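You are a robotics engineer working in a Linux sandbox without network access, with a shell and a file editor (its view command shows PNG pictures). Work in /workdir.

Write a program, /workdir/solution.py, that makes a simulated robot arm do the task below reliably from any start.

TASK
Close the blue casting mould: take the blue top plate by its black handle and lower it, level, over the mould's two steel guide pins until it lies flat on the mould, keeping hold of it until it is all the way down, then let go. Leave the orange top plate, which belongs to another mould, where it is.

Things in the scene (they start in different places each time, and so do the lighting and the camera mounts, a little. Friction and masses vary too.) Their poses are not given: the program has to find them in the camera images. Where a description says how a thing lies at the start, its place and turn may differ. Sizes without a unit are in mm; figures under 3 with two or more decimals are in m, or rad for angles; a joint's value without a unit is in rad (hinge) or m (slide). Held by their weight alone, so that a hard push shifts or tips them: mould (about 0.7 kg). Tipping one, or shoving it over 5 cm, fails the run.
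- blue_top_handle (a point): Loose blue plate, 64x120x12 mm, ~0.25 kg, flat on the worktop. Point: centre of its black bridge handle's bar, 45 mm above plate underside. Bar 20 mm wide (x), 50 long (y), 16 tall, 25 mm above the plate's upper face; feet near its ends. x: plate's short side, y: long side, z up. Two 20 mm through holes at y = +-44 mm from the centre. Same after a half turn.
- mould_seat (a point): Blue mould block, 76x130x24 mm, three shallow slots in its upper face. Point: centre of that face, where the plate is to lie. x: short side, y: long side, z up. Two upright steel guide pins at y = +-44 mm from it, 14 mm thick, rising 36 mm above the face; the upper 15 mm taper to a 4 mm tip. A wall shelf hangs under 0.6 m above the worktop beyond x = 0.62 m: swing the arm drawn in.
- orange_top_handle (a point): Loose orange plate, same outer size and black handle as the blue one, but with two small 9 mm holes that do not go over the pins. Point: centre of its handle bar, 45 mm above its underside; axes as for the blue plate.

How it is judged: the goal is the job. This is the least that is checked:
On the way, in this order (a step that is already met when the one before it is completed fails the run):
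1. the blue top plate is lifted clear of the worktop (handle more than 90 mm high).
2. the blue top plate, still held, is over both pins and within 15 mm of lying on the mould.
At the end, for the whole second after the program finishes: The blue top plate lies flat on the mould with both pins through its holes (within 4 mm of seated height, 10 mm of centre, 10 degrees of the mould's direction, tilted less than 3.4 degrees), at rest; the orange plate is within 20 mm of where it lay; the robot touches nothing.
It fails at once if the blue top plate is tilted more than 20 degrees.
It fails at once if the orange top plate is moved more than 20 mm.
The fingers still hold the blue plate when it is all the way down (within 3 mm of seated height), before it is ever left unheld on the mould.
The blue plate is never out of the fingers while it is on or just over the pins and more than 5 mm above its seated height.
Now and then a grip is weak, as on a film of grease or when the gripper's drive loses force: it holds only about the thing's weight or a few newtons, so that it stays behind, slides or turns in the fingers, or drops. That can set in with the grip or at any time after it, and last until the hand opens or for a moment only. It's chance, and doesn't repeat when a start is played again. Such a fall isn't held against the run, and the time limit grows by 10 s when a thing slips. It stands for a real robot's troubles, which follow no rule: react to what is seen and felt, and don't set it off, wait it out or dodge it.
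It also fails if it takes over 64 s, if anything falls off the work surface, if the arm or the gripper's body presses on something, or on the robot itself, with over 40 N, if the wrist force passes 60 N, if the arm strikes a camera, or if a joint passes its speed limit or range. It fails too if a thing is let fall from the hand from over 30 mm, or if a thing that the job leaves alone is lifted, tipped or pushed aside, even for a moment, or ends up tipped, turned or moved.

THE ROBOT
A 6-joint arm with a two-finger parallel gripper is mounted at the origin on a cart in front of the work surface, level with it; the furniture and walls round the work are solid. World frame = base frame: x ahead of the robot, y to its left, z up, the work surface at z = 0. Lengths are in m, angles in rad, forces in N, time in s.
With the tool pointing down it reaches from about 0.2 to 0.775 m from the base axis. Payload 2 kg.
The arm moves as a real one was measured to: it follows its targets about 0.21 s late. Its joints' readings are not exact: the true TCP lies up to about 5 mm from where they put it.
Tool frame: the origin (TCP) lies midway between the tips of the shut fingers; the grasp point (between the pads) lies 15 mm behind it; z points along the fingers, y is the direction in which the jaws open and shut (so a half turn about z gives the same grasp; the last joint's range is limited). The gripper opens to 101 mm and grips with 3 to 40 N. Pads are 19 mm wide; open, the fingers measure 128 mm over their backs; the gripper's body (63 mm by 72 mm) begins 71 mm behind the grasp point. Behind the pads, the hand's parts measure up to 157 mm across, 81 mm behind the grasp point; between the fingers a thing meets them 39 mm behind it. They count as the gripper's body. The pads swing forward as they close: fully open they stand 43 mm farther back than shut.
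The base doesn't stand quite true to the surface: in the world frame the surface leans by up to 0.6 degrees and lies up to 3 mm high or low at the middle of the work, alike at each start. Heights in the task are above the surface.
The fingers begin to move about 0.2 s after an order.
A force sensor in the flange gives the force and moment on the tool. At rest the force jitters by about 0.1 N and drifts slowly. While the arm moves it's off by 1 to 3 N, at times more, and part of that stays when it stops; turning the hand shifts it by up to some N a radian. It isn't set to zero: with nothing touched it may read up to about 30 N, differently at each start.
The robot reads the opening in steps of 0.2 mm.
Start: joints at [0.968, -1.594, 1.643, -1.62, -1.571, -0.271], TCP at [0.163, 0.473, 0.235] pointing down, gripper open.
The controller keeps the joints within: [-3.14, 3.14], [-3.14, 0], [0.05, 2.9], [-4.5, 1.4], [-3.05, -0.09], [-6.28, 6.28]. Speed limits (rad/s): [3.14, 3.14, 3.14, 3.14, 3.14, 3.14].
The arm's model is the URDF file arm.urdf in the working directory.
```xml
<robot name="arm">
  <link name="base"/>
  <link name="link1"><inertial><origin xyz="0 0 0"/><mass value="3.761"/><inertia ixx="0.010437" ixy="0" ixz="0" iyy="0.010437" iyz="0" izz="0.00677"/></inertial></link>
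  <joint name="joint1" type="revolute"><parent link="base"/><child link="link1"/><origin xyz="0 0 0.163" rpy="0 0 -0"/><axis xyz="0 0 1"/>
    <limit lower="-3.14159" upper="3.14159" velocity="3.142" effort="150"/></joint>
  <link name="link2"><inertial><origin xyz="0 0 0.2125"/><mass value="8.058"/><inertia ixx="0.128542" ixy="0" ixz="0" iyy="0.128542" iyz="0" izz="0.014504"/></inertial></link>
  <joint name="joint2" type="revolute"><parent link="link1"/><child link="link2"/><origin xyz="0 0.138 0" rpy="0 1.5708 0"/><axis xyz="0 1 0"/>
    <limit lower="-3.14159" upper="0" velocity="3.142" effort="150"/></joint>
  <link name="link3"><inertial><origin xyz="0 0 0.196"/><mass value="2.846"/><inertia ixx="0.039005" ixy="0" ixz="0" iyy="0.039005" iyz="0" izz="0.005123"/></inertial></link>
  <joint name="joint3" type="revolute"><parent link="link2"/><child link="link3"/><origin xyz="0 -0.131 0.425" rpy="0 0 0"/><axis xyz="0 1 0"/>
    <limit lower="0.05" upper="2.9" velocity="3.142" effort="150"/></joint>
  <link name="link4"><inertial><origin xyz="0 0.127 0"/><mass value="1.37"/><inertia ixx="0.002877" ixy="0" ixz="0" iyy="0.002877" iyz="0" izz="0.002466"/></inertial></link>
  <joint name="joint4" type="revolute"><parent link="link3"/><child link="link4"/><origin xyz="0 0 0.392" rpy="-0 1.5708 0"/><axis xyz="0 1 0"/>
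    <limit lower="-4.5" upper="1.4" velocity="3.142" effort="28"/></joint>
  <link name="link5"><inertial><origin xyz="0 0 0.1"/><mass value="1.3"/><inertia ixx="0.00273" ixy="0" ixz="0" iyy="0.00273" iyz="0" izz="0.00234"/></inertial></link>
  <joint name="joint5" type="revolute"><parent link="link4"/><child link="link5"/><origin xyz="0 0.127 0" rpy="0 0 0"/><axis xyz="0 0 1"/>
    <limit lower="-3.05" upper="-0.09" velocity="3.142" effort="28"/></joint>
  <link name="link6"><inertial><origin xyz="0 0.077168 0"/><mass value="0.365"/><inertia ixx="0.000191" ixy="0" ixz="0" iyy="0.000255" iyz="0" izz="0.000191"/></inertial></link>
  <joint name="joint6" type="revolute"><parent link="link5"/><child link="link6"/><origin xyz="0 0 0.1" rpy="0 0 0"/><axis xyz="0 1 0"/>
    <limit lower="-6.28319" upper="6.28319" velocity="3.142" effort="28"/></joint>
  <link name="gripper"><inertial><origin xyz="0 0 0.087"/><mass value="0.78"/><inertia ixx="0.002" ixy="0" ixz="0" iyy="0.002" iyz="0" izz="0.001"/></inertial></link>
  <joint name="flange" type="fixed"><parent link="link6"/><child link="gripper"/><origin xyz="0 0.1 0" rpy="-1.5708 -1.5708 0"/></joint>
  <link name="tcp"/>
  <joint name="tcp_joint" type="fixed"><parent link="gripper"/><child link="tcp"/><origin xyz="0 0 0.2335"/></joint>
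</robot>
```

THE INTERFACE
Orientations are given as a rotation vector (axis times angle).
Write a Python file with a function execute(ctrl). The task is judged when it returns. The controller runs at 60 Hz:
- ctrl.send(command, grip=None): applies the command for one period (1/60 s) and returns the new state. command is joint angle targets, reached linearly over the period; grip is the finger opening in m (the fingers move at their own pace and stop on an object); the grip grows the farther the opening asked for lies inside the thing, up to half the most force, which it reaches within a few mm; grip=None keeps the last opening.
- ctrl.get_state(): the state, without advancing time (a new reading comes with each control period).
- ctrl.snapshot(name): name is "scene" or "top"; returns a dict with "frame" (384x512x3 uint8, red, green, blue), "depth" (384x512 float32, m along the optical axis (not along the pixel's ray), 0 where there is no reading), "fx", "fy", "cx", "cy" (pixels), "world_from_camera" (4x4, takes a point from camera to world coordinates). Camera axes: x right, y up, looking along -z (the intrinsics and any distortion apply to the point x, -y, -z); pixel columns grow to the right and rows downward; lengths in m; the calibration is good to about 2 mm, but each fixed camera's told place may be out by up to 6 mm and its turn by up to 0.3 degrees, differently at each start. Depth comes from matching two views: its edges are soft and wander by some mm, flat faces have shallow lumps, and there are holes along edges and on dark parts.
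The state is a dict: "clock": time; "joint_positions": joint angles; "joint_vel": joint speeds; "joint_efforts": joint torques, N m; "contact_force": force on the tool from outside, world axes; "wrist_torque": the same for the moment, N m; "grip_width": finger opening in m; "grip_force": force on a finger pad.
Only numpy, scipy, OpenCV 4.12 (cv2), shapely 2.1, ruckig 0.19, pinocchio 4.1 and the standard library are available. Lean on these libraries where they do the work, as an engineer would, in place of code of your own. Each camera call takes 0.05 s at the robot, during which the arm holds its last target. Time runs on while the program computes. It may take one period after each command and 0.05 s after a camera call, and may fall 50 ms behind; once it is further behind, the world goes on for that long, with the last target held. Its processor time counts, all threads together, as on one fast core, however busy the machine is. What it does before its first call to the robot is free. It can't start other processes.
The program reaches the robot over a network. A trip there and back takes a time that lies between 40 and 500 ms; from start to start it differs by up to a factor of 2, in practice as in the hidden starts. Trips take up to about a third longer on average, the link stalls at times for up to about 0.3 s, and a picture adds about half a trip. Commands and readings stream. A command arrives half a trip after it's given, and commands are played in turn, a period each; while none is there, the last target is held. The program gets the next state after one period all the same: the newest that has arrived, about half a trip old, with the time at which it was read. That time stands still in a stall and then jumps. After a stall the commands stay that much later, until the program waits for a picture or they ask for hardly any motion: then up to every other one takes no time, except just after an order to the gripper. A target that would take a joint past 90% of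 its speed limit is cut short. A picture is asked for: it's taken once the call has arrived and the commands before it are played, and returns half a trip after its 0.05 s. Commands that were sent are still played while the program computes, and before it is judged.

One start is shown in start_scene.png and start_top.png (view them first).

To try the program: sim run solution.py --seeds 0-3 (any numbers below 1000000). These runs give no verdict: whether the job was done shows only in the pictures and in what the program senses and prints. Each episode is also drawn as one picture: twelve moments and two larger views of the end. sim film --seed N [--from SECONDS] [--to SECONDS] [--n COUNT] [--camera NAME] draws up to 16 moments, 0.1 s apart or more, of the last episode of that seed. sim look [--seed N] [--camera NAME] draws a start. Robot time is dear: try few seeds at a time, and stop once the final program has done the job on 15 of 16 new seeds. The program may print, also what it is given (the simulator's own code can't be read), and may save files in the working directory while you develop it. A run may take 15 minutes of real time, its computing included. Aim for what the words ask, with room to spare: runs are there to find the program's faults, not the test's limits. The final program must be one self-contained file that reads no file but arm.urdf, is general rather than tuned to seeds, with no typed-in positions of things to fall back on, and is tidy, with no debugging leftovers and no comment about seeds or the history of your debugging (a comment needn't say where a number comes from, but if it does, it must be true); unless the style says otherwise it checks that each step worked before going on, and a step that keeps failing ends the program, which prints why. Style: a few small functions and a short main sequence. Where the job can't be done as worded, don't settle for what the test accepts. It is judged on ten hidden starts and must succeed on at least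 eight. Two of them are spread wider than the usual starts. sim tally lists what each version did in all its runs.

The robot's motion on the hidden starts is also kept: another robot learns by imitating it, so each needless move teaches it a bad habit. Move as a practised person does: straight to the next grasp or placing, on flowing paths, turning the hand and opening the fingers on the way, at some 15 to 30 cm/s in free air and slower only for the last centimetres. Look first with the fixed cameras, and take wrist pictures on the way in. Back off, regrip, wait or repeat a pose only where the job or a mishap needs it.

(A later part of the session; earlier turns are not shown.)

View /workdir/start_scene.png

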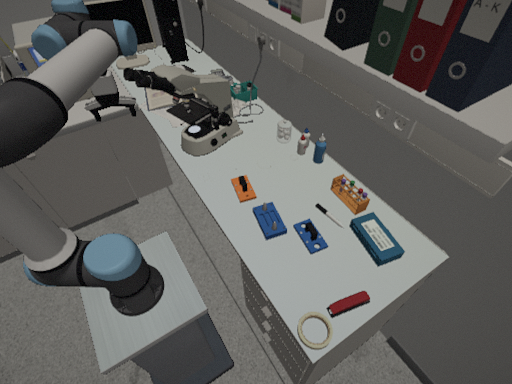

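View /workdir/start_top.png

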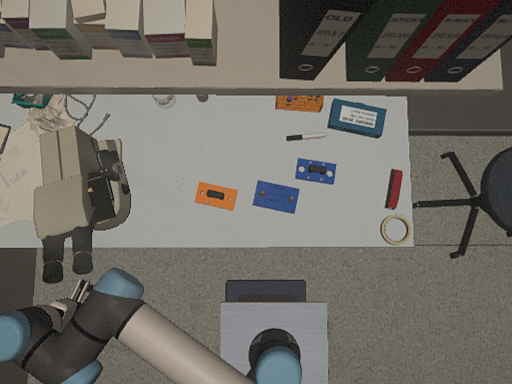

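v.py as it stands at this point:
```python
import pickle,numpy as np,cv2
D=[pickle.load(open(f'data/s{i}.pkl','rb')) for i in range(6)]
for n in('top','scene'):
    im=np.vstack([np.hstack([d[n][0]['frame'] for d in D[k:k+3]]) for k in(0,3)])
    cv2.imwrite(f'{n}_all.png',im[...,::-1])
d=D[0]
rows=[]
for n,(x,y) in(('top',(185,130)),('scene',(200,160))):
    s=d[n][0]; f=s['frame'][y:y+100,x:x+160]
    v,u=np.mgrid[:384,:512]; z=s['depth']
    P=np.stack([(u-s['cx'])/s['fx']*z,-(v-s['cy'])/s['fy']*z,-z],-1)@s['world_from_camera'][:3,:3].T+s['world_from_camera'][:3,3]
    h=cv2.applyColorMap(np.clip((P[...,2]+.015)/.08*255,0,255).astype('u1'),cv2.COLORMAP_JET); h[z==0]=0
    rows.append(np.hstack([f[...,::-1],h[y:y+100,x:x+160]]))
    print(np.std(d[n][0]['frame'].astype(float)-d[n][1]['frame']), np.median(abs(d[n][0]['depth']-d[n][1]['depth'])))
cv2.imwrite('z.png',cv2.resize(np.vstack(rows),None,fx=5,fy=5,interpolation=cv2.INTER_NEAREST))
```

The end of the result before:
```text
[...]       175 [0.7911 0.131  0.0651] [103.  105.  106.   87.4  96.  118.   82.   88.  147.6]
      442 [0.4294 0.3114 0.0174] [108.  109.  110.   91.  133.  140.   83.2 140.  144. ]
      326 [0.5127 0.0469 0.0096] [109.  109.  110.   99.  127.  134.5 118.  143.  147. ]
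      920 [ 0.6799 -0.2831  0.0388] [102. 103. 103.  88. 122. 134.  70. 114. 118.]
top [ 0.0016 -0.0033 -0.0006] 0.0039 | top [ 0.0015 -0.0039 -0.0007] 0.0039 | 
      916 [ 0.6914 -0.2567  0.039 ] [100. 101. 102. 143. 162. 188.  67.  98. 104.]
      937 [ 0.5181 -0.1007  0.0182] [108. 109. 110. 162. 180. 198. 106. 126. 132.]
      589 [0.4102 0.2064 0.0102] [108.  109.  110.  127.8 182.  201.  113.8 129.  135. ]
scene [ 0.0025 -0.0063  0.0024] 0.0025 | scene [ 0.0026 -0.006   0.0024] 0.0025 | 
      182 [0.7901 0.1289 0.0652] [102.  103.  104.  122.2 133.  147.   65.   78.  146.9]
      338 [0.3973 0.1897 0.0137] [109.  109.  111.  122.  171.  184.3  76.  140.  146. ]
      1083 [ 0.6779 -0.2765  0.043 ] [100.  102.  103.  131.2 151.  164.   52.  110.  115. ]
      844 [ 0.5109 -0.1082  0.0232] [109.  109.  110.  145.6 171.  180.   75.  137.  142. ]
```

```bash
cd /workdir; cat > lib0.py <<'E'
import cv2
import numpy as np
import pinocchio as pin
from ruckig import InputParameter, Ruckig, Trajectory
from scipy.interpolate import BPoly
from scipy.ndimage import map_coordinates
from scipy.optimize import least_squares
from scipy.spatial.transform import Rotation
DT=1/60
PLATE=np.array([.064,.120,.012]); MOULD=np.array([.076,.130,.024])
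UP=np.array([0,0,1.])
MODEL=pin.buildModelFromUrdf('arm.urdf'); DATA=MODEL.createData(); TCP=MODEL.getFrameId('tcp')
def fk(q):
    pin.framesForwardKinematics(MODEL,DATA,q); return DATA.oMf[TCP].copy()
def turn(yaw): return pin.rpy.rpyToMatrix(0,0,yaw)
DOWN=np.array([[0,1,0],[1,0,0],[0,0,-1.]])
def ik(q,p,R):
    for _ in range(3):
        T=fk(q); e=np.r_[p-T.translation,pin.log3(R@T.rotation.T)]
        q=q+np.linalg.solve(pin.computeFrameJacobian(MODEL,DATA,q,TCP,pin.LOCAL_WORLD_ALIGNED),e)
    return q
def cloud(s):
    v,u=np.mgrid[:384,:512]; z=s['depth'];T=s['world_from_camera']
    return np.stack([(u-s['cx'])/s['fx']*z,-(v-s['cy'])/s['fy']*z,-z],-1)@T[:3,:3].T+T[:3,3]
def project(s,P):
    T=s['world_from_camera'];c=(P-T[:3,3])@T[:3,:3]
    return np.stack([s['cx']-s['fx']*c[...,0]/c[...,2],s['cy']+s['fy']*c[...,1]/c[...,2]],-1)
def plane(s):
    P=cloud(s)[::2,::2].reshape(-1,3);Q=P[(abs(P[:,2])<.025)&(abs(P[:,0]-.5)<.2)&(abs(P[:,1])<.38)]
    A=np.c_[Q[:,:2],np.ones(len(Q))];c=np.array([0,0,np.median(Q[:,2])])
    for _ in range(4):
        k=abs(A@c-Q[:,2])<.007;c=np.linalg.lstsq(A[k],Q[k,2])[0]
    return c
def blue(s): return cv2.inRange(cv2.cvtColor(s['frame'],cv2.COLOR_RGB2HSV),(103,70,35),(118,255,255))
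def blobs(s,c):
    P=cloud(s);h=P[...,2]-P[...,:2]@c[:2]-c[2]
    m=blue(s)*((h>-.02)&(h<.05)&(P[...,0]>.25))
    N,L,st,_=cv2.connectedComponentsWithStats(m);out=[]
    for i in range(1,N):
        if st[i,4]>150:
            Q=P[L==i];(x,y),(a,b),ang=cv2.minAreaRect(Q[:,:2].astype('f4'))
            yaw=np.radians(ang)+(np.pi/2 if a>b else 0);yaw=(yaw+np.pi/2)%np.pi-np.pi/2
            out.append((np.array([x,y,c@[x,y,1],yaw]),np.array([min(a,b),max(a,b),np.median(h[L==i])])))
    return out
BOX=np.array([[x,y,z] for x in(-.5,.5) for y in(-.5,.5) for z in(0,1)])
def edges(s,size,pose,reach):
    C=BOX*size;uv=project(s,C@turn(pose[3]).T+pose[:3])
    hull=cv2.convexHull(uv.astype('f4'),returnPoints=False).ravel()
    pts=[];nr=[]
    for a,b in zip(hull,np.roll(hull,-1)):
        d=uv[b]-uv[a];l=np.linalg.norm(d)
        for t in np.arange(1.5,l-1.5)/l: pts.append(C[a]+t*(C[b]-C[a]));nr.append([d[1]/l,-d[0]/l])
    pts=np.array(pts);nr=np.array(nr);uv=project(s,pts@turn(pose[3]).T+pose[:3])
    st=np.arange(-reach,reach+.01,.1)
    def samp(im,off):
        g=(uv[:,None]+(st+off)[None,:,None]*nr[:,None]).astype('f4');return cv2.remap(im,g,None,cv2.INTER_CUBIC)
    g=cv2.cvtColor(s['frame'],cv2.COLOR_RGB2GRAY).astype('f4')
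    step=(samp(g,.7)-samp(g,-.7))*(samp(blue(s),-1.5)>127)
    k=step.argmax(1);ok=(step.max(1)>10)&(k>0)&(k<len(st)-1)
    return pts[ok],(uv+st[k,None]*nr)[ok],nr[ok]
def fit(s,size,pose,reaches=(4,2,1.5)):
    for r in reaches:
        pts,uv,nr=edges(s,size,pose,r)
        f=lambda v:((project(s,pts@turn(v[2]).T+[v[0],v[1],pose[2]])-uv)*nr).sum(1)
        o=least_squares(f,pose[[0,1,3]],loss='cauchy',f_scale=r/4,x_scale=[.003,.003,.05]);pose=np.array([*o.x[:2],pose[2],o.x[2]])
    return pose,o.fun
def find(s):
    c=plane(s);B=blobs(s,c);R=[]
    for size in(PLATE,MOULD):
        b=min(B,key=lambda b:np.linalg.norm((b[1]-size)*[1,1,3]));R.append(fit(s,size,b[0])+(b[1],))
    return R
E
cat > t1.py <<'E'
from lib0 import *
import pickle,time
np.set_printoptions(precision=4,suppress=True,linewidth=200)
print(fk(np.array([0.968, -1.594, 1.643, -1.62, -1.571, -0.271])))
for i in range(6):
    d=pickle.load(open(f'data/s{i}.pkl','rb'));o={}
    for n in('top','scene'):
        for s in d[n][:2]:
            t=time.time();R=o[n]=find(s)
            print(i,n[:3],*[f'{p} {len(r)} {r.mean():.2f} {r.std():.2f} {b}' for p,r,b in R],round(time.time()-t,3))
    print('   diff',o['top'][0][0]-o['scene'][0][0],o['top'][1][0]-o['scene'][1][0])
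E
python3 t1.py
```

```text
  R =
   0.325738     0.94546 0.000282556
    0.94546   -0.325738 4.50562e-05
0.000134638 0.000252469          -1
  p = 0.162793 0.472764 0.235204

0 top [ 0.4375 -0.069  -0.0025  0.1371] 109 0.07 0.19 [0.0636 0.1207 0.0115] [ 0.4977 -0.2277 -0.0018 -0.4889] 124 0.08 0.14 [0.0808 0.1331 0.0211] 0.052
0 top [ 0.4375 -0.069  -0.0023  0.1357] 109 0.07 0.19 [0.0637 0.1207 0.0122] [ 0.4976 -0.2277 -0.0015 -0.4892] 124 0.08 0.13 [0.0795 0.133  0.0215] 0.031
0 sce [ 0.4325 -0.0692  0.0003  0.1294] 90 0.03 0.16 [0.0662 0.1258 0.01  ] [ 0.4926 -0.2277  0.0004 -0.4852] 119 0.10 0.15 [0.0813 0.1431 0.0213] 0.03
0 sce [ 0.4326 -0.0692  0.0002  0.1283] 90 0.03 0.16 [0.0687 0.1234 0.0102] [ 0.4926 -0.2276  0.0003 -0.4873] 118 0.09 0.15 [0.0807 0.1417 0.0218] 0.029
   diff [ 0.0049  0.0002 -0.0026  0.0074] [ 0.005  -0.     -0.0019 -0.0019]
1 top [ 0.4128 -0.1794 -0.0021 -0.1656] 109 0.13 0.18 [0.0629 0.1208 0.0124] [ 0.4468  0.1193 -0.0019  0.4478] 126 0.17 0.12 [0.0746 0.1297 0.0204] 0.025
1 top [ 0.4128 -0.1794 -0.002  -0.1654] 109 0.13 0.19 [0.0624 0.1198 0.0122] [ 0.4467  0.1193 -0.0015  0.4469] 127 0.17 0.12 [0.0758 0.1297 0.021 ] 0.024
1 sce [ 0.4206 -0.1865 -0.0059 -0.1647] 108 0.09 0.17 [0.0677 0.1247 0.0118] [ 0.4554  0.1151 -0.0057  0.4525] 96 0.21 0.17 [0.0912 0.1333 0.0216] 0.024
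1 sce [ 0.4205 -0.1866 -0.0059 -0.1636] 108 0.10 0.17 [0.0673 0.1244 0.0118] [ 0.4553  0.1151 -0.0056  0.4509] 96 0.21 0.17 [0.0944 0.1358 0.0211] 0.024
   diff [-0.0078  0.0072  0.0039 -0.0018] [-0.0087  0.0042  0.0041 -0.004 ]
2 top [ 0.5171 -0.0113  0.0035 -0.4827] 108 0.14 0.14 [0.0645 0.1186 0.0104] [ 0.4782  0.2842  0.0028 -0.4103] 122 0.18 0.14 [0.0741 0.1325 0.0206] 0.03
2 top [ 0.5171 -0.0113  0.0035 -0.4822] 108 0.14 0.15 [0.0634 0.1196 0.0103] [ 0.4782  0.2841  0.0028 -0.4104] 122 0.18 0.15 [0.074  0.1313 0.0198] 0.029
2 sce [ 0.5111 -0.0058 -0.0041 -0.4771] 81 0.12 0.22 [0.064  0.1252 0.0118] [ 0.4717  0.2907 -0.0039 -0.4094] 74 0.19 0.16 [0.0747 0.1478 0.0207] 0.027
2 sce [ 0.5111 -0.0059 -0.0042 -0.4784] 81 0.11 0.20 [0.0645 0.1283 0.0117] [ 0.4717  0.2908 -0.004  -0.4063] 74 0.21 0.16 [0.0747 0.1516 0.0204] 0.027
   diff [ 0.006  -0.0054  0.0077 -0.0039] [ 0.0065 -0.0066  0.0068 -0.0041]
3 top [ 0.4366 -0.2094  0.009  -0.2023] 109 0.16 0.18 [0.064  0.1213 0.0111] [ 0.4571 -0.0139  0.0074  0.0845] 123 0.19 0.15 [0.0773 0.1307 0.0207] 0.024
3 top [ 0.4367 -0.2095  0.0086 -0.2011] 109 0.14 0.17 [0.0636 0.1194 0.0115] [ 0.4571 -0.0139  0.0073  0.0852] 123 0.19 0.14 [0.0769 0.1299 0.0216] 0.024
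3 sce [ 0.4378 -0.2058 -0.0033 -0.2014] 108 0.15 0.14 [0.068  0.1242 0.0114] [ 0.4587 -0.0082 -0.0046  0.0874] 102 0.24 0.15 [0.0895 0.1444 0.0221] 0.024
3 sce [ 0.4377 -0.2058 -0.0031 -0.2012] 108 0.15 0.15 [0.0676 0.1246 0.0113] [ 0.4586 -0.0082 -0.0044  0.0886] 102 0.25 0.16 [0.0869 0.1431 0.0219] 0.024
   diff [-0.001  -0.0037  0.0117  0.0001] [-0.0016 -0.0057  0.0118 -0.0033]
4 top [ 0.52    0.0642 -0.0036 -0.3905] 109 0.16 0.15 [0.0645 0.12   0.0116] [ 0.4354  0.3256 -0.0047 -0.4223] 127 0.19 0.14 [0.0757 0.1375 0.0194] 0.024
4 top [ 0.5201  0.0642 -0.0035 -0.3913] 109 0.16 0.14 [0.0633 0.1203 0.0122] [ 0.4354  0.3257 -0.0048 -0.4227] 127 0.17 0.12 [0.0753 0.1369 0.02  ] 0.025
4 sce [ 0.52    0.0612 -0.0029 -0.3842] 73 0.05 0.20 [0.0653 0.1266 0.0126] [ 0.4339  0.3239 -0.0044 -0.4174] 77 0.13 0.19 [0.0744 0.152  0.0217] 0.022
4 sce [ 0.52    0.0612 -0.0029 -0.3829] 73 0.05 0.20 [0.0661 0.1258 0.0123] [ 0.4339  0.3238 -0.0045 -0.4173] 77 0.12 0.19 [0.0749 0.1564 0.0217] 0.022
   diff [ 0.0001  0.003  -0.0006 -0.0083] [ 0.0015  0.0019 -0.0003 -0.0054]
5 top [ 0.4126  0.209  -0.0017 -0.6836] 108 0.14 0.11 [0.0635 0.1222 0.0121] [ 0.5186 -0.1001 -0.0003 -0.2171] 121 0.17 0.15 [0.0805 0.1326 0.018 ] 0.028
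5 top [ 0.4125  0.2089 -0.0018 -0.6849] 108 0.15 0.11 [0.0636 0.1204 0.0119] [ 0.5187 -0.1001 -0.0002 -0.2166] 121 0.18 0.15 [0.0797 0.1322 0.0183] 0.026
5 sce [ 0.4095  0.2066  0.0009 -0.6698] 70 0.21 0.31 [0.0654 0.1257 0.0122] [ 0.517  -0.102   0.003  -0.2043] 108 0.33 0.19 [0.0871 0.1424 0.0201] 0.025
5 sce [ 0.4095  0.2067  0.0008 -0.6709] 71 0.19 0.31 [0.0652 0.1254 0.0127] [ 0.5171 -0.102   0.003  -0.2064] 109 0.34 0.20 [0.0871 0.1403 0.0202] 0.026
   diff [ 0.003   0.0023 -0.0026 -0.014 ] [ 0.0016  0.0018 -0.0032 -0.0102]
```

```bash
cd /workdir; cp lib0.py ex.py; cat >> ex.py <<'E'
import pickle
def execute(ctrl):
    log=[];pics={}
    s=ctrl.get_state();S=dict(q=s['joint_positions'].copy());T=fk(S['q']);S['pose']=np.r_[T.translation,np.arctan2(T.rotation[1,1],T.rotation[0,1])]
    tag=int(abs(s['contact_force'][0])*1e5)
    def step(pose,grip=None,name=''):
        S['pose']=pose;S['q']=ik(S['q'],pose[:3],turn(pose[3])@DOWN);s=ctrl.send(S['q'],grip);log.append((name,pose,grip,s));return s
    def move(pts,v,grip=None,name=''):
        c=BPoly(np.array([S['pose'],*pts])[:,None],[0,1]);u=np.linspace(0,1,400);L=np.r_[0,np.cumsum(np.linalg.norm(np.diff(c(u),axis=0)*[1,1,1,.1],axis=1))]
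        i=InputParameter(1);i.current_position=[0];i.target_position=[L[-1]];i.max_velocity=[v];i.max_acceleration=[.5];i.max_jerk=[2.5];t=Trajectory(1);Ruckig(1).calculate(i,t)
        for k in np.arange(DT,t.duration+DT,DT): step(c(np.interp(t.at_time(k)[0][0],L,u)),grip,name)
    def hold(t,grip=None,name=''):
        for _ in range(int(t*60)):s=step(S['pose'],grip,name)
        return s
    def snap(n): pics[n]=[ctrl.snapshot('top'),ctrl.snapshot('scene'),ctrl.get_state()];return pics[n][:2]
    R=[find(s) for s in snap('start')]
    plate=(R[0][0][0]+R[1][0][0])/2;mould=(R[0][1][0]+R[1][1][0])/2
    Z=np.array([0,0,1.,0]);p0=S['pose']
    move([np.r_[.17,.2,p0[2],p0[3]],plate+Z*.2,plate+Z*.17,plate+Z*.03],.3,.06,'reach')
    hold(.3,None,'settle');hold(1.5,0,'close');snap('closed')
    move([plate+Z*.15,plate+Z*.15,mould+Z*.15,mould+Z*.105],.25,None,'carry')
    hold(.6,None,'hover');snap('hover')
    f0=hold(.1,None,'hover')['contact_force']
    for k in range(400):
        s=step(S['pose']-Z*.01*DT,None,'down')
        if s['contact_force'][2]-f0[2]>4:break
    hold(1,None,'seated');snap('seated')
    hold(1,.05,'open');move([S['pose']+Z*.07],.2,None,'up');hold(.4);snap('end')
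    pickle.dump((log,pics,plate,mould),open(f'data/e_{tag}.pkl','wb'))
E
sim run ex.py --seeds 0; sim run ex.py --seeds 4; ls data pics
```

```text
seed 0: ran (20.07 s, 0.07 s of it while the program computed)
  peaks (forces smoothed over 0.04 s; joint_speed as a share of its limit): {'wrist_N': 48.73, 'joint_speed': 0.39}
seed 0 drawn, picture: /workdir/pics/film_7_0.png
1 run
seed 4: ran (20.96 s, 0.07 s of it while the program computed)
  peaks (forces smoothed over 0.04 s; joint_speed as a share of its limit): {'wrist_N': 49.19, 'joint_speed': 0.27}
seed 4 drawn, picture: /workdir/pics/film_8_4.png
1 run
data:
e_2013468.pkl
e_890280.pkl
s0.pkl
s1.pkl
s2.pkl
s3.pkl
s4.pkl
s5.pkl

pics:
film_7_0.png
film_8_4.png
```

View /workdir/pics/film_8_4.png

```bash
cd /workdir; cat > t2.py <<'E'
from lib0 import *
import pickle
np.set_printoptions(precision=3,suppress=True,linewidth=200)
rows=[]
for f in('890280','2013468'):
    log,pics,plate,mould=pickle.load(open(f'data/e_{f}.pkl','rb'))
    f0=log[0][3]['contact_force'];m0=log[0][3]['wrist_torque']
    for i,(n,p,g,s) in enumerate(log):
        if i%(4 if n in('close','seated','open') and f=='890280' else 15)==0: print(i,n,'%.2f'%s['clock'],'%.1f'%(p[2]*1e3),(fk(s['joint_positions']).translation*1e3).round(1),(s['contact_force']-f0).round(1),s['wrist_torque']-m0,'%.1f %.1f'%(s['grip_width']*1e3,s['grip_force']))
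    for c in(0,1):
        r=[]
        for n in('closed','hover','seated','end'):
            s=pics[n][c];u=project(s,(plate if n=='closed' else mould)[:3]+[0,0,.05])
            r.append(cv2.getRectSubPix(s['frame'],(95,75),tuple(u.round())))
        rows.append(np.hstack(r))
cv2.imwrite('z.png',cv2.resize(np.vstack(rows)[...,::-1],None,fx=4,fy=4,interpolation=cv2.INTER_NEAREST))
E
python3 t2.py
```

View /workdir/z.png

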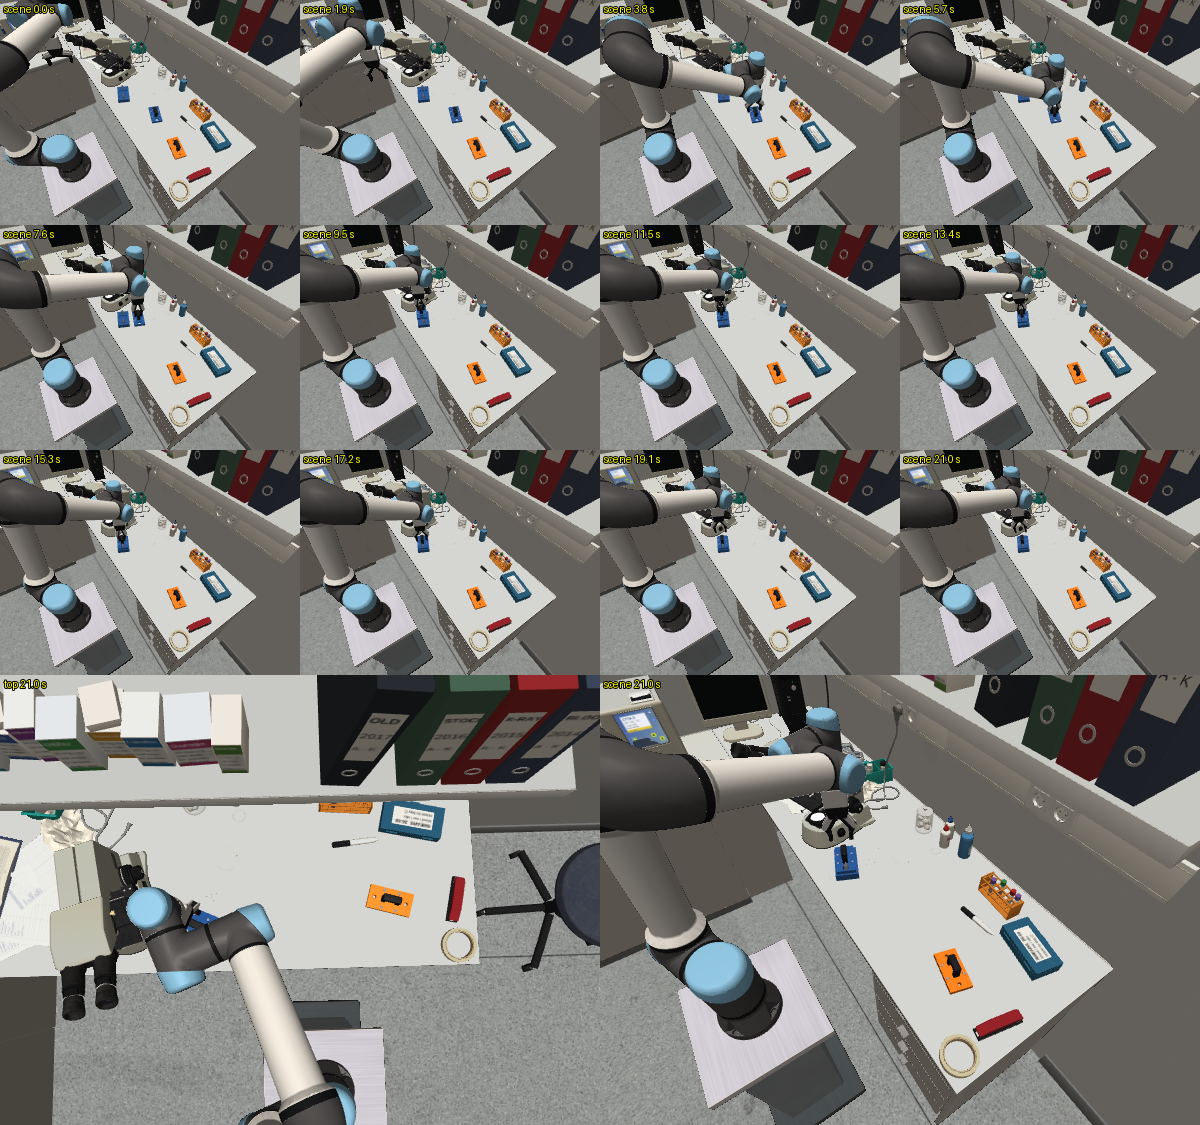

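```text
0 reach 0.49 235.0 [162.9 472.7 235. ] [0. 0. 0.] [0. 0. 0.] 100.8 0.0
15 reach 0.72 235.0 [162.9 472.7 235. ] [ 0.1 -0.   0.2] [0.004 0.002 0.001] 100.8 0.0
30 reach 0.98 234.6 [163.  469.2 234.9] [-0.1  0.6 -0.3] [ 0.08   0.008 -0.005] 85.8 0.0
45 reach 1.24 232.9 [165.1 444.8 234.9] [-0.8  1.5  0. ] [ 0.123  0.029 -0.012] 60.0 0.0
60 reach 1.49 229.5 [174.5 392.  234.4] [-0.1  1.1  0.2] [ 0.066  0.041 -0.007] 60.0 0.0
75 reach 1.74 224.3 [194.3 323.4 231.9] [-0.3  0.8  0.4] [ 0.027  0.016 -0.012] 60.0 0.0
90 reach 1.99 217.2 [221.6 254.5 227.1] [-0.9  0.9  0.2] [ 0.021  0.037 -0.008] 60.0 0.0
105 reach 2.24 207.5 [254.4 188.4 220.6] [-1.3 -0.2  0.6] [0.043 0.046 0.005] 60.0 0.0
120 reach 2.48 193.4 [290.1 127.  212.3] [-2.6  0.1 -0.2] [ 0.049  0.041 -0.018] 60.0 0.0
135 reach 2.74 169.6 [331.8  63.8 200. ] [-2.4  1.4 -1. ] [ 0.077  0.059 -0.016] 60.0 0.0
150 reach 2.98 120.6 [372.9   7.7 181.8] [-3.3 -0.7  0.9] [0.067 0.074 0.007] 60.0 0.0
165 reach 3.23 62.1 [412.7 -41.9 145.3] [-2.9 -1.1  0.1] [0.015 0.    0.002] 60.0 0.0
180 reach 3.49 32.7 [432.2 -65.2  86. ] [-3.7  0.2 -0.3] [ 0.059  0.052 -0.001] 60.0 0.0
195 settle 3.74 28.9 [434.9 -68.8  44.9] [-4.4 -0.6 -0.1] [0.107 0.097 0.014] 60.0 0.0
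210 settle 3.99 28.9 [435.  -69.1  31. ] [-4.1  0.4  0.6] [0.102 0.089 0.002] 60.0 0.0
212 close 4.03 28.9 [435.  -69.1  30.4] [-4.1  0.2  0.4] [0.111 0.082 0.002] 60.0 0.0
216 close 4.09 28.9 [435.  -69.1  29.7] [-4.   0.2  0.4] [0.101 0.089 0.015] 60.0 0.0
220 close 4.14 28.9 [435.  -69.1  29.4] [-4.2 -0.5  0.3] [0.113 0.081 0.   ] 60.0 0.0
224 close 4.22 28.9 [435.  -69.1  29.2] [-3.6  0.   0.7] [0.109 0.079 0.007] 60.0 0.0
228 close 4.29 28.9 [435.  -69.1  29. ] [-4.1 -0.   0.3] [0.1   0.067 0.01 ] 60.0 0.0
232 close 4.36 28.9 [435.  -69.1  29. ] [-3.8 -0.   0.1] [0.102 0.062 0.009] 57.0 0.0
236 close 4.42 28.9 [435.  -69.1  28.9] [-3.9 -0.1  0.2] [0.093 0.072 0.011] 48.6 0.0
240 close 4.49 28.9 [435.  -69.1  28.9] [-4.1 -0.  -0.1] [0.102 0.073 0.011] 40.2 0.0
244 close 4.56 28.9 [435.  -69.1  28.9] [-3.7  0.1  0.2] [0.099 0.085 0.017] 31.7 0.0
248 close 4.62 28.9 [435.1 -69.1  28.9] [-2.9 -0.4  1.6] [ 0.119 -0.153  0.016] 23.2 0.2
252 close 4.69 28.9 [435.2 -69.2  29.1] [-4.4  0.1  2.8] [0.19  0.1   0.011] 19.4 18.6
256 close 4.76 28.9 [435.2 -69.2  29.1] [-4.3  0.1  3.4] [0.17  0.071 0.008] 19.4 18.7
260 close 4.82 28.9 [435.2 -69.2  29.1] [-4.3  0.1  3.5] [0.169 0.072 0.006] 19.4 18.7
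264 close 4.89 28.9 [435.2 -69.2  29.1] [-4.2  0.1  3.3] [0.161 0.066 0.015] 19.4 18.7
268 close 4.96 28.9 [435.2 -69.2  29.1] [-4.3  0.1  3.6] [0.17  0.065 0.014] 19.4 18.7
272 close 5.01 28.9 [435.2 -69.2  29.1] [-4.3 -0.   3.6] [0.154 0.068 0.015] 19.4 18.7
276 close 5.08 28.9 [435.2 -69.2  29.1] [-4.3  0.   3.8] [0.168 0.074 0.017] 19.4 18.7
280 close 5.16 28.9 [435.2 -69.2  29.1] [-4.6 -0.   3.5] [0.171 0.079 0.013] 19.4 18.7
284 close 5.22 28.9 [435.2 -69.2  29.1] [-4.3  0.2  3.5] [0.174 0.086 0.015] 19.4 18.7
288 close 5.28 28.9 [435.2 -69.2  29.1] [-4.4  0.   3.6] [0.172 0.073 0.019] 19.4 18.7
292 close 5.36 28.9 [435.2 -69.2  29.1] [-4.4  0.1  4. ] [0.168 0.085 0.001] 19.4 18.7
296 close 5.42 28.9 [435.2 -69.2  29.1] [-4.3 -0.1  3.6] [0.17  0.083 0.01 ] 19.4 18.7
300 close 5.49 28.9 [435.2 -69.2  29.1] [-4.  -0.1  3.8] [0.161 0.082 0.031] 19.4 18.7
315 carry 6.21 34.2 [435.2 -69.2  29.1] [-4.2 -0.1  3.1] [0.127 0.03  0.008] 19.4 18.7
330 carry 6.45 66.5 [434.8 -69.1  31.7] [-4.1 -0.  -2.2] [0.098 0.073 0.009] 19.4 18.0
345 carry 6.70 121.2 [435.  -69.3  52.7] [-3.  -0.2 -2.3] [0.115 0.078 0.004] 19.4 18.0
360 carry 6.95 140.2 [438.6 -77.   99.5] [-4.5  0.8 -1.1] [0.243 0.128 0.012] 19.4 18.0
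375 carry 7.21 134.0 [ 453.7 -116.1  133.7] [-3.1  0.8 -0.9] [0.12  0.056 0.006] 19.4 18.0
390 carry 7.46 116.3 [ 473.3 -168.1  136.2] [-1.1  1.5 -0.9] [-0.012 -0.003 -0.004] 19.4 18.0
405 carry 7.71 104.5 [ 488.9 -210.4  122.8] [ 0.5  0.1 -1.5] [-0.151 -0.066 -0.008] 19.4 18.0
420 hover 7.95 104.3 [ 494.1 -225.2  108.3] [ 0.9 -0.2 -1.4] [-0.098 -0.039 -0.006] 19.4 18.0
435 hover 8.20 104.3 [ 494.9 -227.4  104.6] [ 1.3 -0.2 -1.4] [-0.06  -0.016 -0.005] 19.4 18.0
450 hover 8.93 104.3 [ 495.  -227.6  104.1] [ 0.8 -0.3 -1.3] [-0.057 -0.022 -0.003] 19.4 18.0
465 down 9.17 102.1 [ 495.  -227.6  104.1] [ 1.1 -0.3 -1. ] [-0.053 -0.021 -0.007] 19.4 18.0
480 down 9.43 99.6 [ 495.  -227.6  102.8] [ 1.1 -0.3 -1.1] [-0.065 -0.018 -0.003] 19.4 18.0
495 down 9.68 97.1 [ 495.  -227.6  100.4] [ 1.3 -0.7 -1.2] [-0.068 -0.018  0.003] 19.4 18.0
510 down 9.93 94.6 [ 495.  -227.6   98.3] [ 0.9 -0.4 -1.2] [-0.064 -0.014 -0.006] 19.4 18.0
525 down 10.18 92.1 [ 495.  -227.6   95.9] [ 1.6 -0.3 -1.2] [-0.06  -0.04   0.001] 19.4 18.0
540 down 10.43 89.6 [ 495.  -227.6   93.4] [ 1.6 -0.4 -1.1] [-0.063 -0.029 -0.013] 19.4 18.0
555 down 10.68 87.1 [ 495.  -227.6   90.8] [ 1.7 -0.3 -1. ] [-0.058 -0.036 -0.001] 19.4 18.0
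570 down 10.93 84.6 [ 495.  -227.6   88.3] [ 1.4 -0.6 -1.6] [-0.071 -0.03  -0.02 ] 19.4 18.0
585 down 11.18 82.1 [ 495.  -227.6   85.8] [ 1.1 -0.4 -1.7] [-0.067 -0.031  0.006] 19.4 18.0
600 down 11.43 79.6 [ 495.  -227.6   83.3] [ 1.3 -0.1 -1.5] [-0.068 -0.023 -0.005] 19.4 18.0
615 down 11.68 77.1 [ 495.  -227.6   80.9] [ 1.1 -0.9 -1.2] [-0.076 -0.028 -0.001] 19.4 18.0
630 down 11.93 74.6 [ 495.  -227.6   78.3] [ 1.9 -0.5 -1.2] [-0.058 -0.043 -0.003] 19.4 18.0
645 down 12.18 72.1 [ 495.  -227.6   75.8] [ 1.6 -0.2 -1.2] [-0.058 -0.118 -0.009] 19.4 18.0
660 down 12.43 69.6 [ 495.2 -227.6   73.4] [ 2.1 -0.  -1. ] [-0.041 -0.425  0.033] 19.4 18.0
675 down 12.67 67.1 [ 495.2 -227.6   71.1] [ 2.3 -0.5 -1.1] [-0.049 -0.517  0.037] 19.4 18.1
690 down 12.93 64.6 [ 495.2 -227.6   68.4] [ 2.4 -0.3 -0.9] [-0.046 -0.47   0.037] 19.4 18.1
705 down 13.18 62.1 [ 495.2 -227.6   66. ] [ 2.6 -0.3 -0.9] [-0.049 -0.519  0.028] 19.4 18.1
720 down 13.43 59.6 [ 495.2 -227.6   63.4] [ 2.  -0.  -0.7] [-0.051 -0.524  0.041] 19.4 18.1
735 down 13.68 57.1 [ 495.2 -227.6   60.9] [ 3.  -0.2 -0.9] [-0.054 -0.546  0.043] 19.4 18.1
750 down 13.93 54.6 [ 495.2 -227.6   58.5] [ 2.5 -0.1 -0.6] [-0.043 -0.558  0.036] 19.4 18.1
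765 down 14.18 52.1 [ 495.2 -227.6   56. ] [ 2.6 -0.  -0.8] [-0.047 -0.573  0.043] 19.4 18.1
780 seated 14.43 50.3 [ 495.5 -227.9   54.1] [-1.4  1.6 14.2] [ 0.624  0.653 -0.001] 19.4 20.1
784 seated 14.49 50.3 [ 495.7 -228.1   54. ] [-2.6  2.8 22.5] [ 0.995  1.141 -0.004] 19.4 21.2
788 seated 14.57 50.3 [ 496.1 -228.3   53.9] [-4.4  3.7 32. ] [ 1.414  1.708 -0.008] 19.4 22.4
792 seated 14.62 50.3 [ 496.3 -228.5   53.8] [-5.6  4.4 38. ] [ 1.715  2.123 -0.018] 19.4 23.3
796 seated 14.70 50.3 [ 496.6 -228.7   53.7] [-6.3  5.4 43.4] [ 1.963  2.444 -0.02 ] 19.4 24.0
800 seated 14.76 50.3 [ 496.6 -228.8   53.7] [-7.9  6.6 46.1] [ 2.281  2.881 -0.016] 19.4 24.3
804 seated 14.82 50.3 [ 496.7 -228.8   53.7] [-6.9  5.9 46.1] [ 2.034  2.559 -0.02 ] 19.4 24.3
808 seated 14.90 50.3 [ 496.8 -228.9   53.7] [-7.3  5.8 47. ] [ 2.09   2.631 -0.01 ] 19.4 24.4
812 seated 14.96 50.3 [ 496.8 -228.9   53.7] [-7.2  6.2 47.3] [ 2.099  2.647 -0.02 ] 19.4 24.5
816 seated 15.03 50.3 [ 496.8 -228.9   53.7] [-7.3  5.9 47.6] [ 2.112  2.659 -0.017] 19.4 24.5
820 seated 15.10 50.3 [ 496.8 -228.9   53.7] [-6.9  6.3 47.6] [ 2.123  2.67  -0.014] 19.4 24.5
824 seated 15.17 50.3 [ 496.8 -228.9   53.7] [-7.4  6.1 47.7] [ 2.117  2.668 -0.006] 19.4 24.5
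828 seated 15.23 50.3 [ 496.8 -228.9   53.6] [-7.1  5.5 47.6] [ 2.128  2.686 -0.015] 19.4 24.5
832 seated 15.28 50.3 [ 496.8 -228.9   53.6] [-7.1  6.1 47.7] [ 2.125  2.696 -0.013] 19.4 24.5
836 seated 15.37 50.3 [ 496.8 -228.9   53.6] [-7.5  6.3 47.5] [ 2.118  2.686 -0.017] 19.4 24.5
840 open 15.93 50.3 [ 496.8 -228.9   53.6] [-7.3  6.1 47.5] [ 2.136  2.691 -0.016] 19.4 24.5
844 open 15.98 50.3 [ 496.9 -228.9   53.7] [-7.2  6.3 47.7] [ 2.119  2.695 -0.014] 19.4 24.5
848 open 16.06 50.3 [ 496.8 -228.9   53.7] [-7.   6.  47.6] [ 2.134  2.682 -0.017] 19.4 24.5
852 open 16.10 50.3 [ 496.8 -228.9   53.6] [-6.9  6.2 48. ] [2.121 2.69  0.001] 19.4 24.5
856 open 16.19 50.3 [ 496.8 -228.9   53.6] [-6.9  6.2 47.7] [ 2.122  2.674 -0.017] 19.4 24.5
860 open 16.26 50.3 [ 495.5 -227.9   51.4] [ 1.1 -0.3 -0.5] [-0.025  0.056 -0.007] 26.6 0.0
864 open 16.32 50.3 [ 495.1 -227.7   50.5] [ 0.9 -0.5  0.6] [-0.052 -0.007  0.   ] 35.0 0.0
868 open 16.39 50.3 [ 495.1 -227.7   50.4] [ 1.  -0.5  0.7] [-0.062  0.003 -0.005] 43.5 0.0
872 open 16.40 50.3 [ 495.1 -227.7   50.3] [ 0.8 -0.6  0.5] [-0.065  0.003 -0.001] 44.6 0.0
876 open 16.51 50.3 [ 495.1 -227.7   50.3] [ 1.  -0.3  0.3] [-0.064 -0.021 -0.003] 49.9 0.0
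880 open 16.59 50.3 [ 495.1 -227.7   50.3] [ 1.1 -0.6  0.3] [-0.068 -0.011 -0.003] 49.9 0.0
884 open 16.66 50.3 [ 495.1 -227.7   50.3] [ 1.2 -0.5  0.5] [-0.052 -0.019 -0.006] 49.9 0.0
888 open 16.70 50.3 [ 495.1 -227.7   50.3] [ 1.2 -0.5  0.4] [-0.067 -0.015 -0.013] 49.9 0.0
892 open 16.78 50.3 [ 495.1 -227.7   50.3] [ 1.1 -0.6  0.5] [-0.059 -0.004  0.   ] 49.9 0.0
896 open 16.85 50.3 [ 495.1 -227.7   50.3] [ 1.  -0.2  0.5] [-0.065 -0.007 -0.008] 49.9 0.0
900 up 16.90 50.4 [ 495.1 -227.7   50.3] [ 1.3 -0.2  0.5] [-0.06  -0.011 -0.006] 49.9 0.0
915 up 17.18 62.9 [ 495.1 -227.6   50.4] [ 1.2 -0.3  0.3] [-0.061 -0.027 -0.003] 49.9 0.0
930 up 17.43 96.5 [ 495.  -227.6   58.1] [ 0.9 -0.3 -1.2] [-0.079 -0.016 -0.007] 49.9 0.0
945 up 17.66 118.7 [ 495.3 -227.8   83.1] [ 0.7  0.4 -0.1] [-0.072 -0.006 -0.008] 49.9 0.0
960  17.91 120.3 [ 495.4 -227.9  110.1] [ 1.3 -0.1 -0.1] [-0.071 -0.03   0.006] 49.9 0.0
975  18.18 120.3 [ 495.2 -227.7  119.3] [ 1.5 -0.3 -0.7] [-0.054 -0.022 -0.014] 49.9 0.0
0 reach 0.61 235.0 [162.9 472.7 235. ] [0. 0. 0.] [0. 0. 0.] 100.8 0.0
15 reach 0.84 235.0 [162.9 472.7 235. ] [0.1 0.2 0.1] [0.008 0.004 0.01 ] 100.8 0.0
30 reach 1.11 234.6 [162.9 470.1 234.9] [ 0.3  0.6 -0.1] [0.068 0.006 0.001] 91.7 0.0
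45 reach 1.32 232.6 [164.4 453.1 234.9] [0.1 1.2 0. ] [0.096 0.002 0.001] 64.2 0.0
60 reach 1.61 228.2 [174.  405.7 234.4] [-0.4  0.3  0.2] [ 0.113  0.045 -0.003] 60.0 0.0
75 reach 1.86 221.7 [198.5 345.1 231.9] [0.9 1.2 0.4] [0.01  0.04  0.009] 60.0 0.0
90 reach 2.11 212.6 [237.  283.  226.6] [-0.7  0.5  0.5] [-0.006  0.028  0.006] 60.0 0.0
105 reach 2.35 199.7 [283.1 229.  219.4] [ 0.7  0.4 -0.5] [0.001 0.002 0.009] 60.0 0.0
120 reach 2.60 179.7 [337.2 179.2 209.5] [-1.1  0.2 -0.1] [-0.005 -0.006  0.012] 60.0 0.0
135 reach 2.86 141.6 [397.6 133.7 194.6] [-0.4 -0.3 -0.5] [-0.007 -0.003  0.002] 60.0 0.0
150 reach 3.11 79.0 [457.3  96.3 170. ] [-0.5  0.7  0.6] [-0.03  -0.029  0.009] 60.0 0.0
165 reach 3.35 38.0 [502.6  71.7 123.7] [1.6 1.3 1.2] [-0.034 -0.135  0.013] 60.0 0.0
180 reach 3.60 26.9 [518.1  63.8  67.7] [1.2 1.3 0.2] [-0.015 -0.073  0.027] 60.0 0.0
195 settle 3.86 26.8 [519.8  62.8  35.1] [ 0.   0.4 -0.2] [ 0.005 -0.021  0.007] 60.0 0.0
210 close 3.97 26.8 [520.   62.7  30.1] [ 0.   0.2 -0.1] [-0.02  -0.018  0.009] 60.0 0.0
225 close 4.36 26.8 [520.   62.7  26.9] [0.1 0.2 0.6] [-0.013 -0.023  0.021] 60.0 0.0
240 close 4.58 26.8 [520.   62.7  26.8] [0.  0.1 0.6] [-0.015 -0.034  0.006] 50.7 0.0
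255 close 4.86 26.8 [520.4  62.6  27.1] [-0.2  0.2  3.6] [-0.066 -0.005 -0.003] 19.5 18.8
270 close 5.10 26.8 [520.3  62.6  27.1] [-0.2  0.4  4.3] [-0.09  -0.053 -0.002] 19.5 19.0
285 close 5.36 26.8 [520.3  62.6  27.1] [-0.2  0.8  4.7] [-0.085 -0.046 -0.003] 19.5 19.0
300 carry 6.18 27.8 [520.3  62.6  27.1] [0.1 0.3 4.8] [-0.082 -0.048  0.007] 19.5 19.0
315 carry 6.43 47.7 [520.3  62.6  27.2] [ 0.8 -0.  -0. ] [-0.099 -0.388  0.004] 19.5 18.5
330 carry 6.69 96.9 [519.7  62.8  35.6] [ 0.3  0.2 -4.4] [ 0.009 -0.034  0.02 ] 19.5 18.0
345 carry 6.94 131.6 [519.4  64.8  70. ] [ 0.7  0.7 -3.1] [-0.1   -0.062  0.012] 19.5 18.0
360 carry 7.19 137.4 [511.6  91.  114.9] [ 0.3 -1.1 -2.8] [-0.143 -0.079  0.001] 19.5 18.0
375 carry 7.42 134.0 [495.6 140.2 132.9] [ 0.4  0.4 -2.8] [-0.029 -0.026  0.015] 19.5 18.0
390 carry 7.69 123.7 [475.2 202.7 135.5] [ 0.8  0.5 -2. ] [-0.015 -0.031  0.009] 19.5 18.0
405 carry 7.94 107.8 [456.2 260.9 129.2] [-0.   1.5 -3.1] [ 0.056 -0.019 -0.002] 19.5 18.0
420 carry 8.19 100.4 [441.1 306.  116.1] [-0.1  0.2 -2.9] [ 0.167  0.018 -0.   ] 19.5 18.0
435 hover 8.44 100.4 [435.3 322.3 103.4] [-0.4  1.1 -3. ] [ 0.068 -0.005  0.011] 19.5 18.0
450 hover 8.68 100.4 [434.6 324.4 100.5] [ 0.2  0.2 -2.6] [-0.003 -0.045  0.011] 19.5 18.0
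465 down 9.54 100.3 [434.5 324.7 100.2] [-0.3 -0.1 -2.6] [-0.018 -0.036  0.001] 19.5 18.0
480 down 9.77 97.8 [434.5 324.7 100.2] [-0.1  0.  -2.7] [-0.014 -0.024  0.01 ] 19.5 18.0
495 down 10.01 95.3 [434.5 324.7  99. ] [ 0.2  0.2 -2.5] [-0.012 -0.029  0.011] 19.5 18.0
510 down 10.29 92.8 [434.5 324.7  96.3] [-0.5  0.5 -2.4] [-0.017 -0.019  0.01 ] 19.5 18.0
525 down 10.52 90.3 [434.5 324.7  94.1] [-0.3  0.6 -2.7] [ 0.01  -0.032  0.   ] 19.5 18.0
540 down 10.78 87.8 [434.5 324.7  91.4] [-0.2  0.3 -3. ] [ 0.001 -0.024 -0.   ] 19.5 18.0
555 down 11.03 85.3 [434.5 324.7  88.9] [ 0.1  0.6 -2.4] [-0.003 -0.036  0.002] 19.5 18.0
570 down 11.29 82.8 [434.5 324.7  86.3] [-0.2  0.9 -2.5] [ 0.008 -0.027  0.005] 19.5 18.0
585 down 11.53 80.3 [434.5 324.7  83.9] [-0.2  0.9 -3. ] [ 0.014 -0.024  0.011] 19.5 18.0
600 down 11.78 77.8 [434.5 324.7  81.4] [ 0.2  0.4 -2.8] [ 0.015 -0.034  0.005] 19.5 18.0
615 down 12.04 75.3 [434.5 324.7  78.8] [ 0.2  0.4 -2.9] [ 0.013 -0.035 -0.   ] 19.5 18.0
630 down 12.28 72.8 [434.5 324.7  76.5] [ 0.4  0.5 -2.3] [-0.067 -0.178  0.002] 19.5 18.0
645 down 12.53 70.3 [434.9 324.6  74.1] [ 2.2 -0.5 -1.1] [-0.333 -0.819 -0.004] 19.5 18.3
660 down 12.79 67.8 [434.9 324.6  71.6] [ 2.4 -0.4 -0.9] [-0.283 -0.799  0.005] 19.5 18.3
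675 down 13.03 65.3 [434.8 324.6  69.1] [ 1.9 -0.  -2.1] [-0.279 -0.675  0.009] 19.5 18.1
690 down 13.28 62.8 [434.8 324.6  66.6] [ 1.9  0.3 -1.6] [-0.29  -0.7    0.008] 19.5 18.1
705 down 13.53 60.3 [434.8 324.6  64.1] [ 1.6 -0.2 -2.5] [-0.286 -0.688  0.015] 19.5 18.1
720 down 13.78 57.8 [434.8 324.6  61.7] [ 1.7 -0.1 -2.4] [-0.274 -0.697  0.004] 19.5 18.1
735 down 14.04 55.3 [434.8 324.6  59. ] [ 2.1  0.3 -1.8] [-0.29  -0.692  0.017] 19.5 18.1
750 down 14.29 52.8 [434.8 324.6  56.5] [ 1.8 -0.5 -2.7] [-0.285 -0.682  0.004] 19.5 18.1
765 down 14.51 50.3 [434.8 324.6  54.3] [ 2.1 -0.5 -1.8] [-0.277 -0.686  0.004] 19.5 18.1
780 down 14.78 47.8 [434.8 324.6  51.6] [ 1.9 -0.6 -2.2] [-0.299 -0.684  0.014] 19.5 18.1
795 seated 15.04 46.3 [435.2 324.8  49.9] [-3.9 -2.9 18.9] [-0.878  1.257  0.014] 19.5 20.9
810 seated 15.28 46.3 [436.2 325.4  49.6] [-9.2 -4.8 43.5] [-1.547  3.111  0.006] 19.5 24.3
825 seated 15.54 46.3 [436.5 325.5  49.5] [-10.2  -5.2  47.1] [-1.678  3.305 -0.018] 19.5 24.7
840 seated 15.78 46.3 [436.5 325.5  49.5] [-10.1  -5.1  47.4] [-1.703  3.328 -0.003] 19.5 24.8
855 open 16.68 46.3 [436.5 325.5  49.5] [-10.6  -5.4  47.6] [-1.694  3.352 -0.003] 19.5 24.8
870 open 16.93 46.3 [436.5 325.5  49.5] [-10.3  -5.1  47.6] [-1.703  3.349 -0.007] 19.5 24.8
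885 open 17.20 46.3 [434.7 324.8  46.3] [-0.3  0.8  0.5] [ 0.007 -0.009  0.004] 48.8 0.0
900 open 17.45 46.3 [434.7 324.8  46.3] [0.  0.9 0.4] [ 0.01  -0.009  0.014] 49.9 0.0
915 up 17.69 46.7 [434.7 324.8  46.3] [0.1 0.6 0.3] [ 0.01  -0.02   0.004] 49.9 0.0
930 up 17.95 62.6 [434.7 324.7  46.4] [-0.   0.7  0.5] [ 0.015 -0.02   0.005] 49.9 0.0
945 up 18.18 96.9 [434.6 324.7  52.9] [-0.3 -0.1 -0.6] [-0.001 -0.015  0.006] 49.9 0.0
960 up 18.43 115.5 [434.8 324.8  78.7] [-0.6  0.8 -0.4] [ 0.022 -0.012  0.013] 49.9 0.0
975  18.69 116.3 [435.  324.9 106.6] [-0.6  0.8  0.3] [ 0.02  -0.007 -0.005] 49.9 0.0
990  18.94 116.3 [434.8 324.8 115.2] [-0.   0.1  0. ] [0.009 0.    0.011] 49.9 0.0
```

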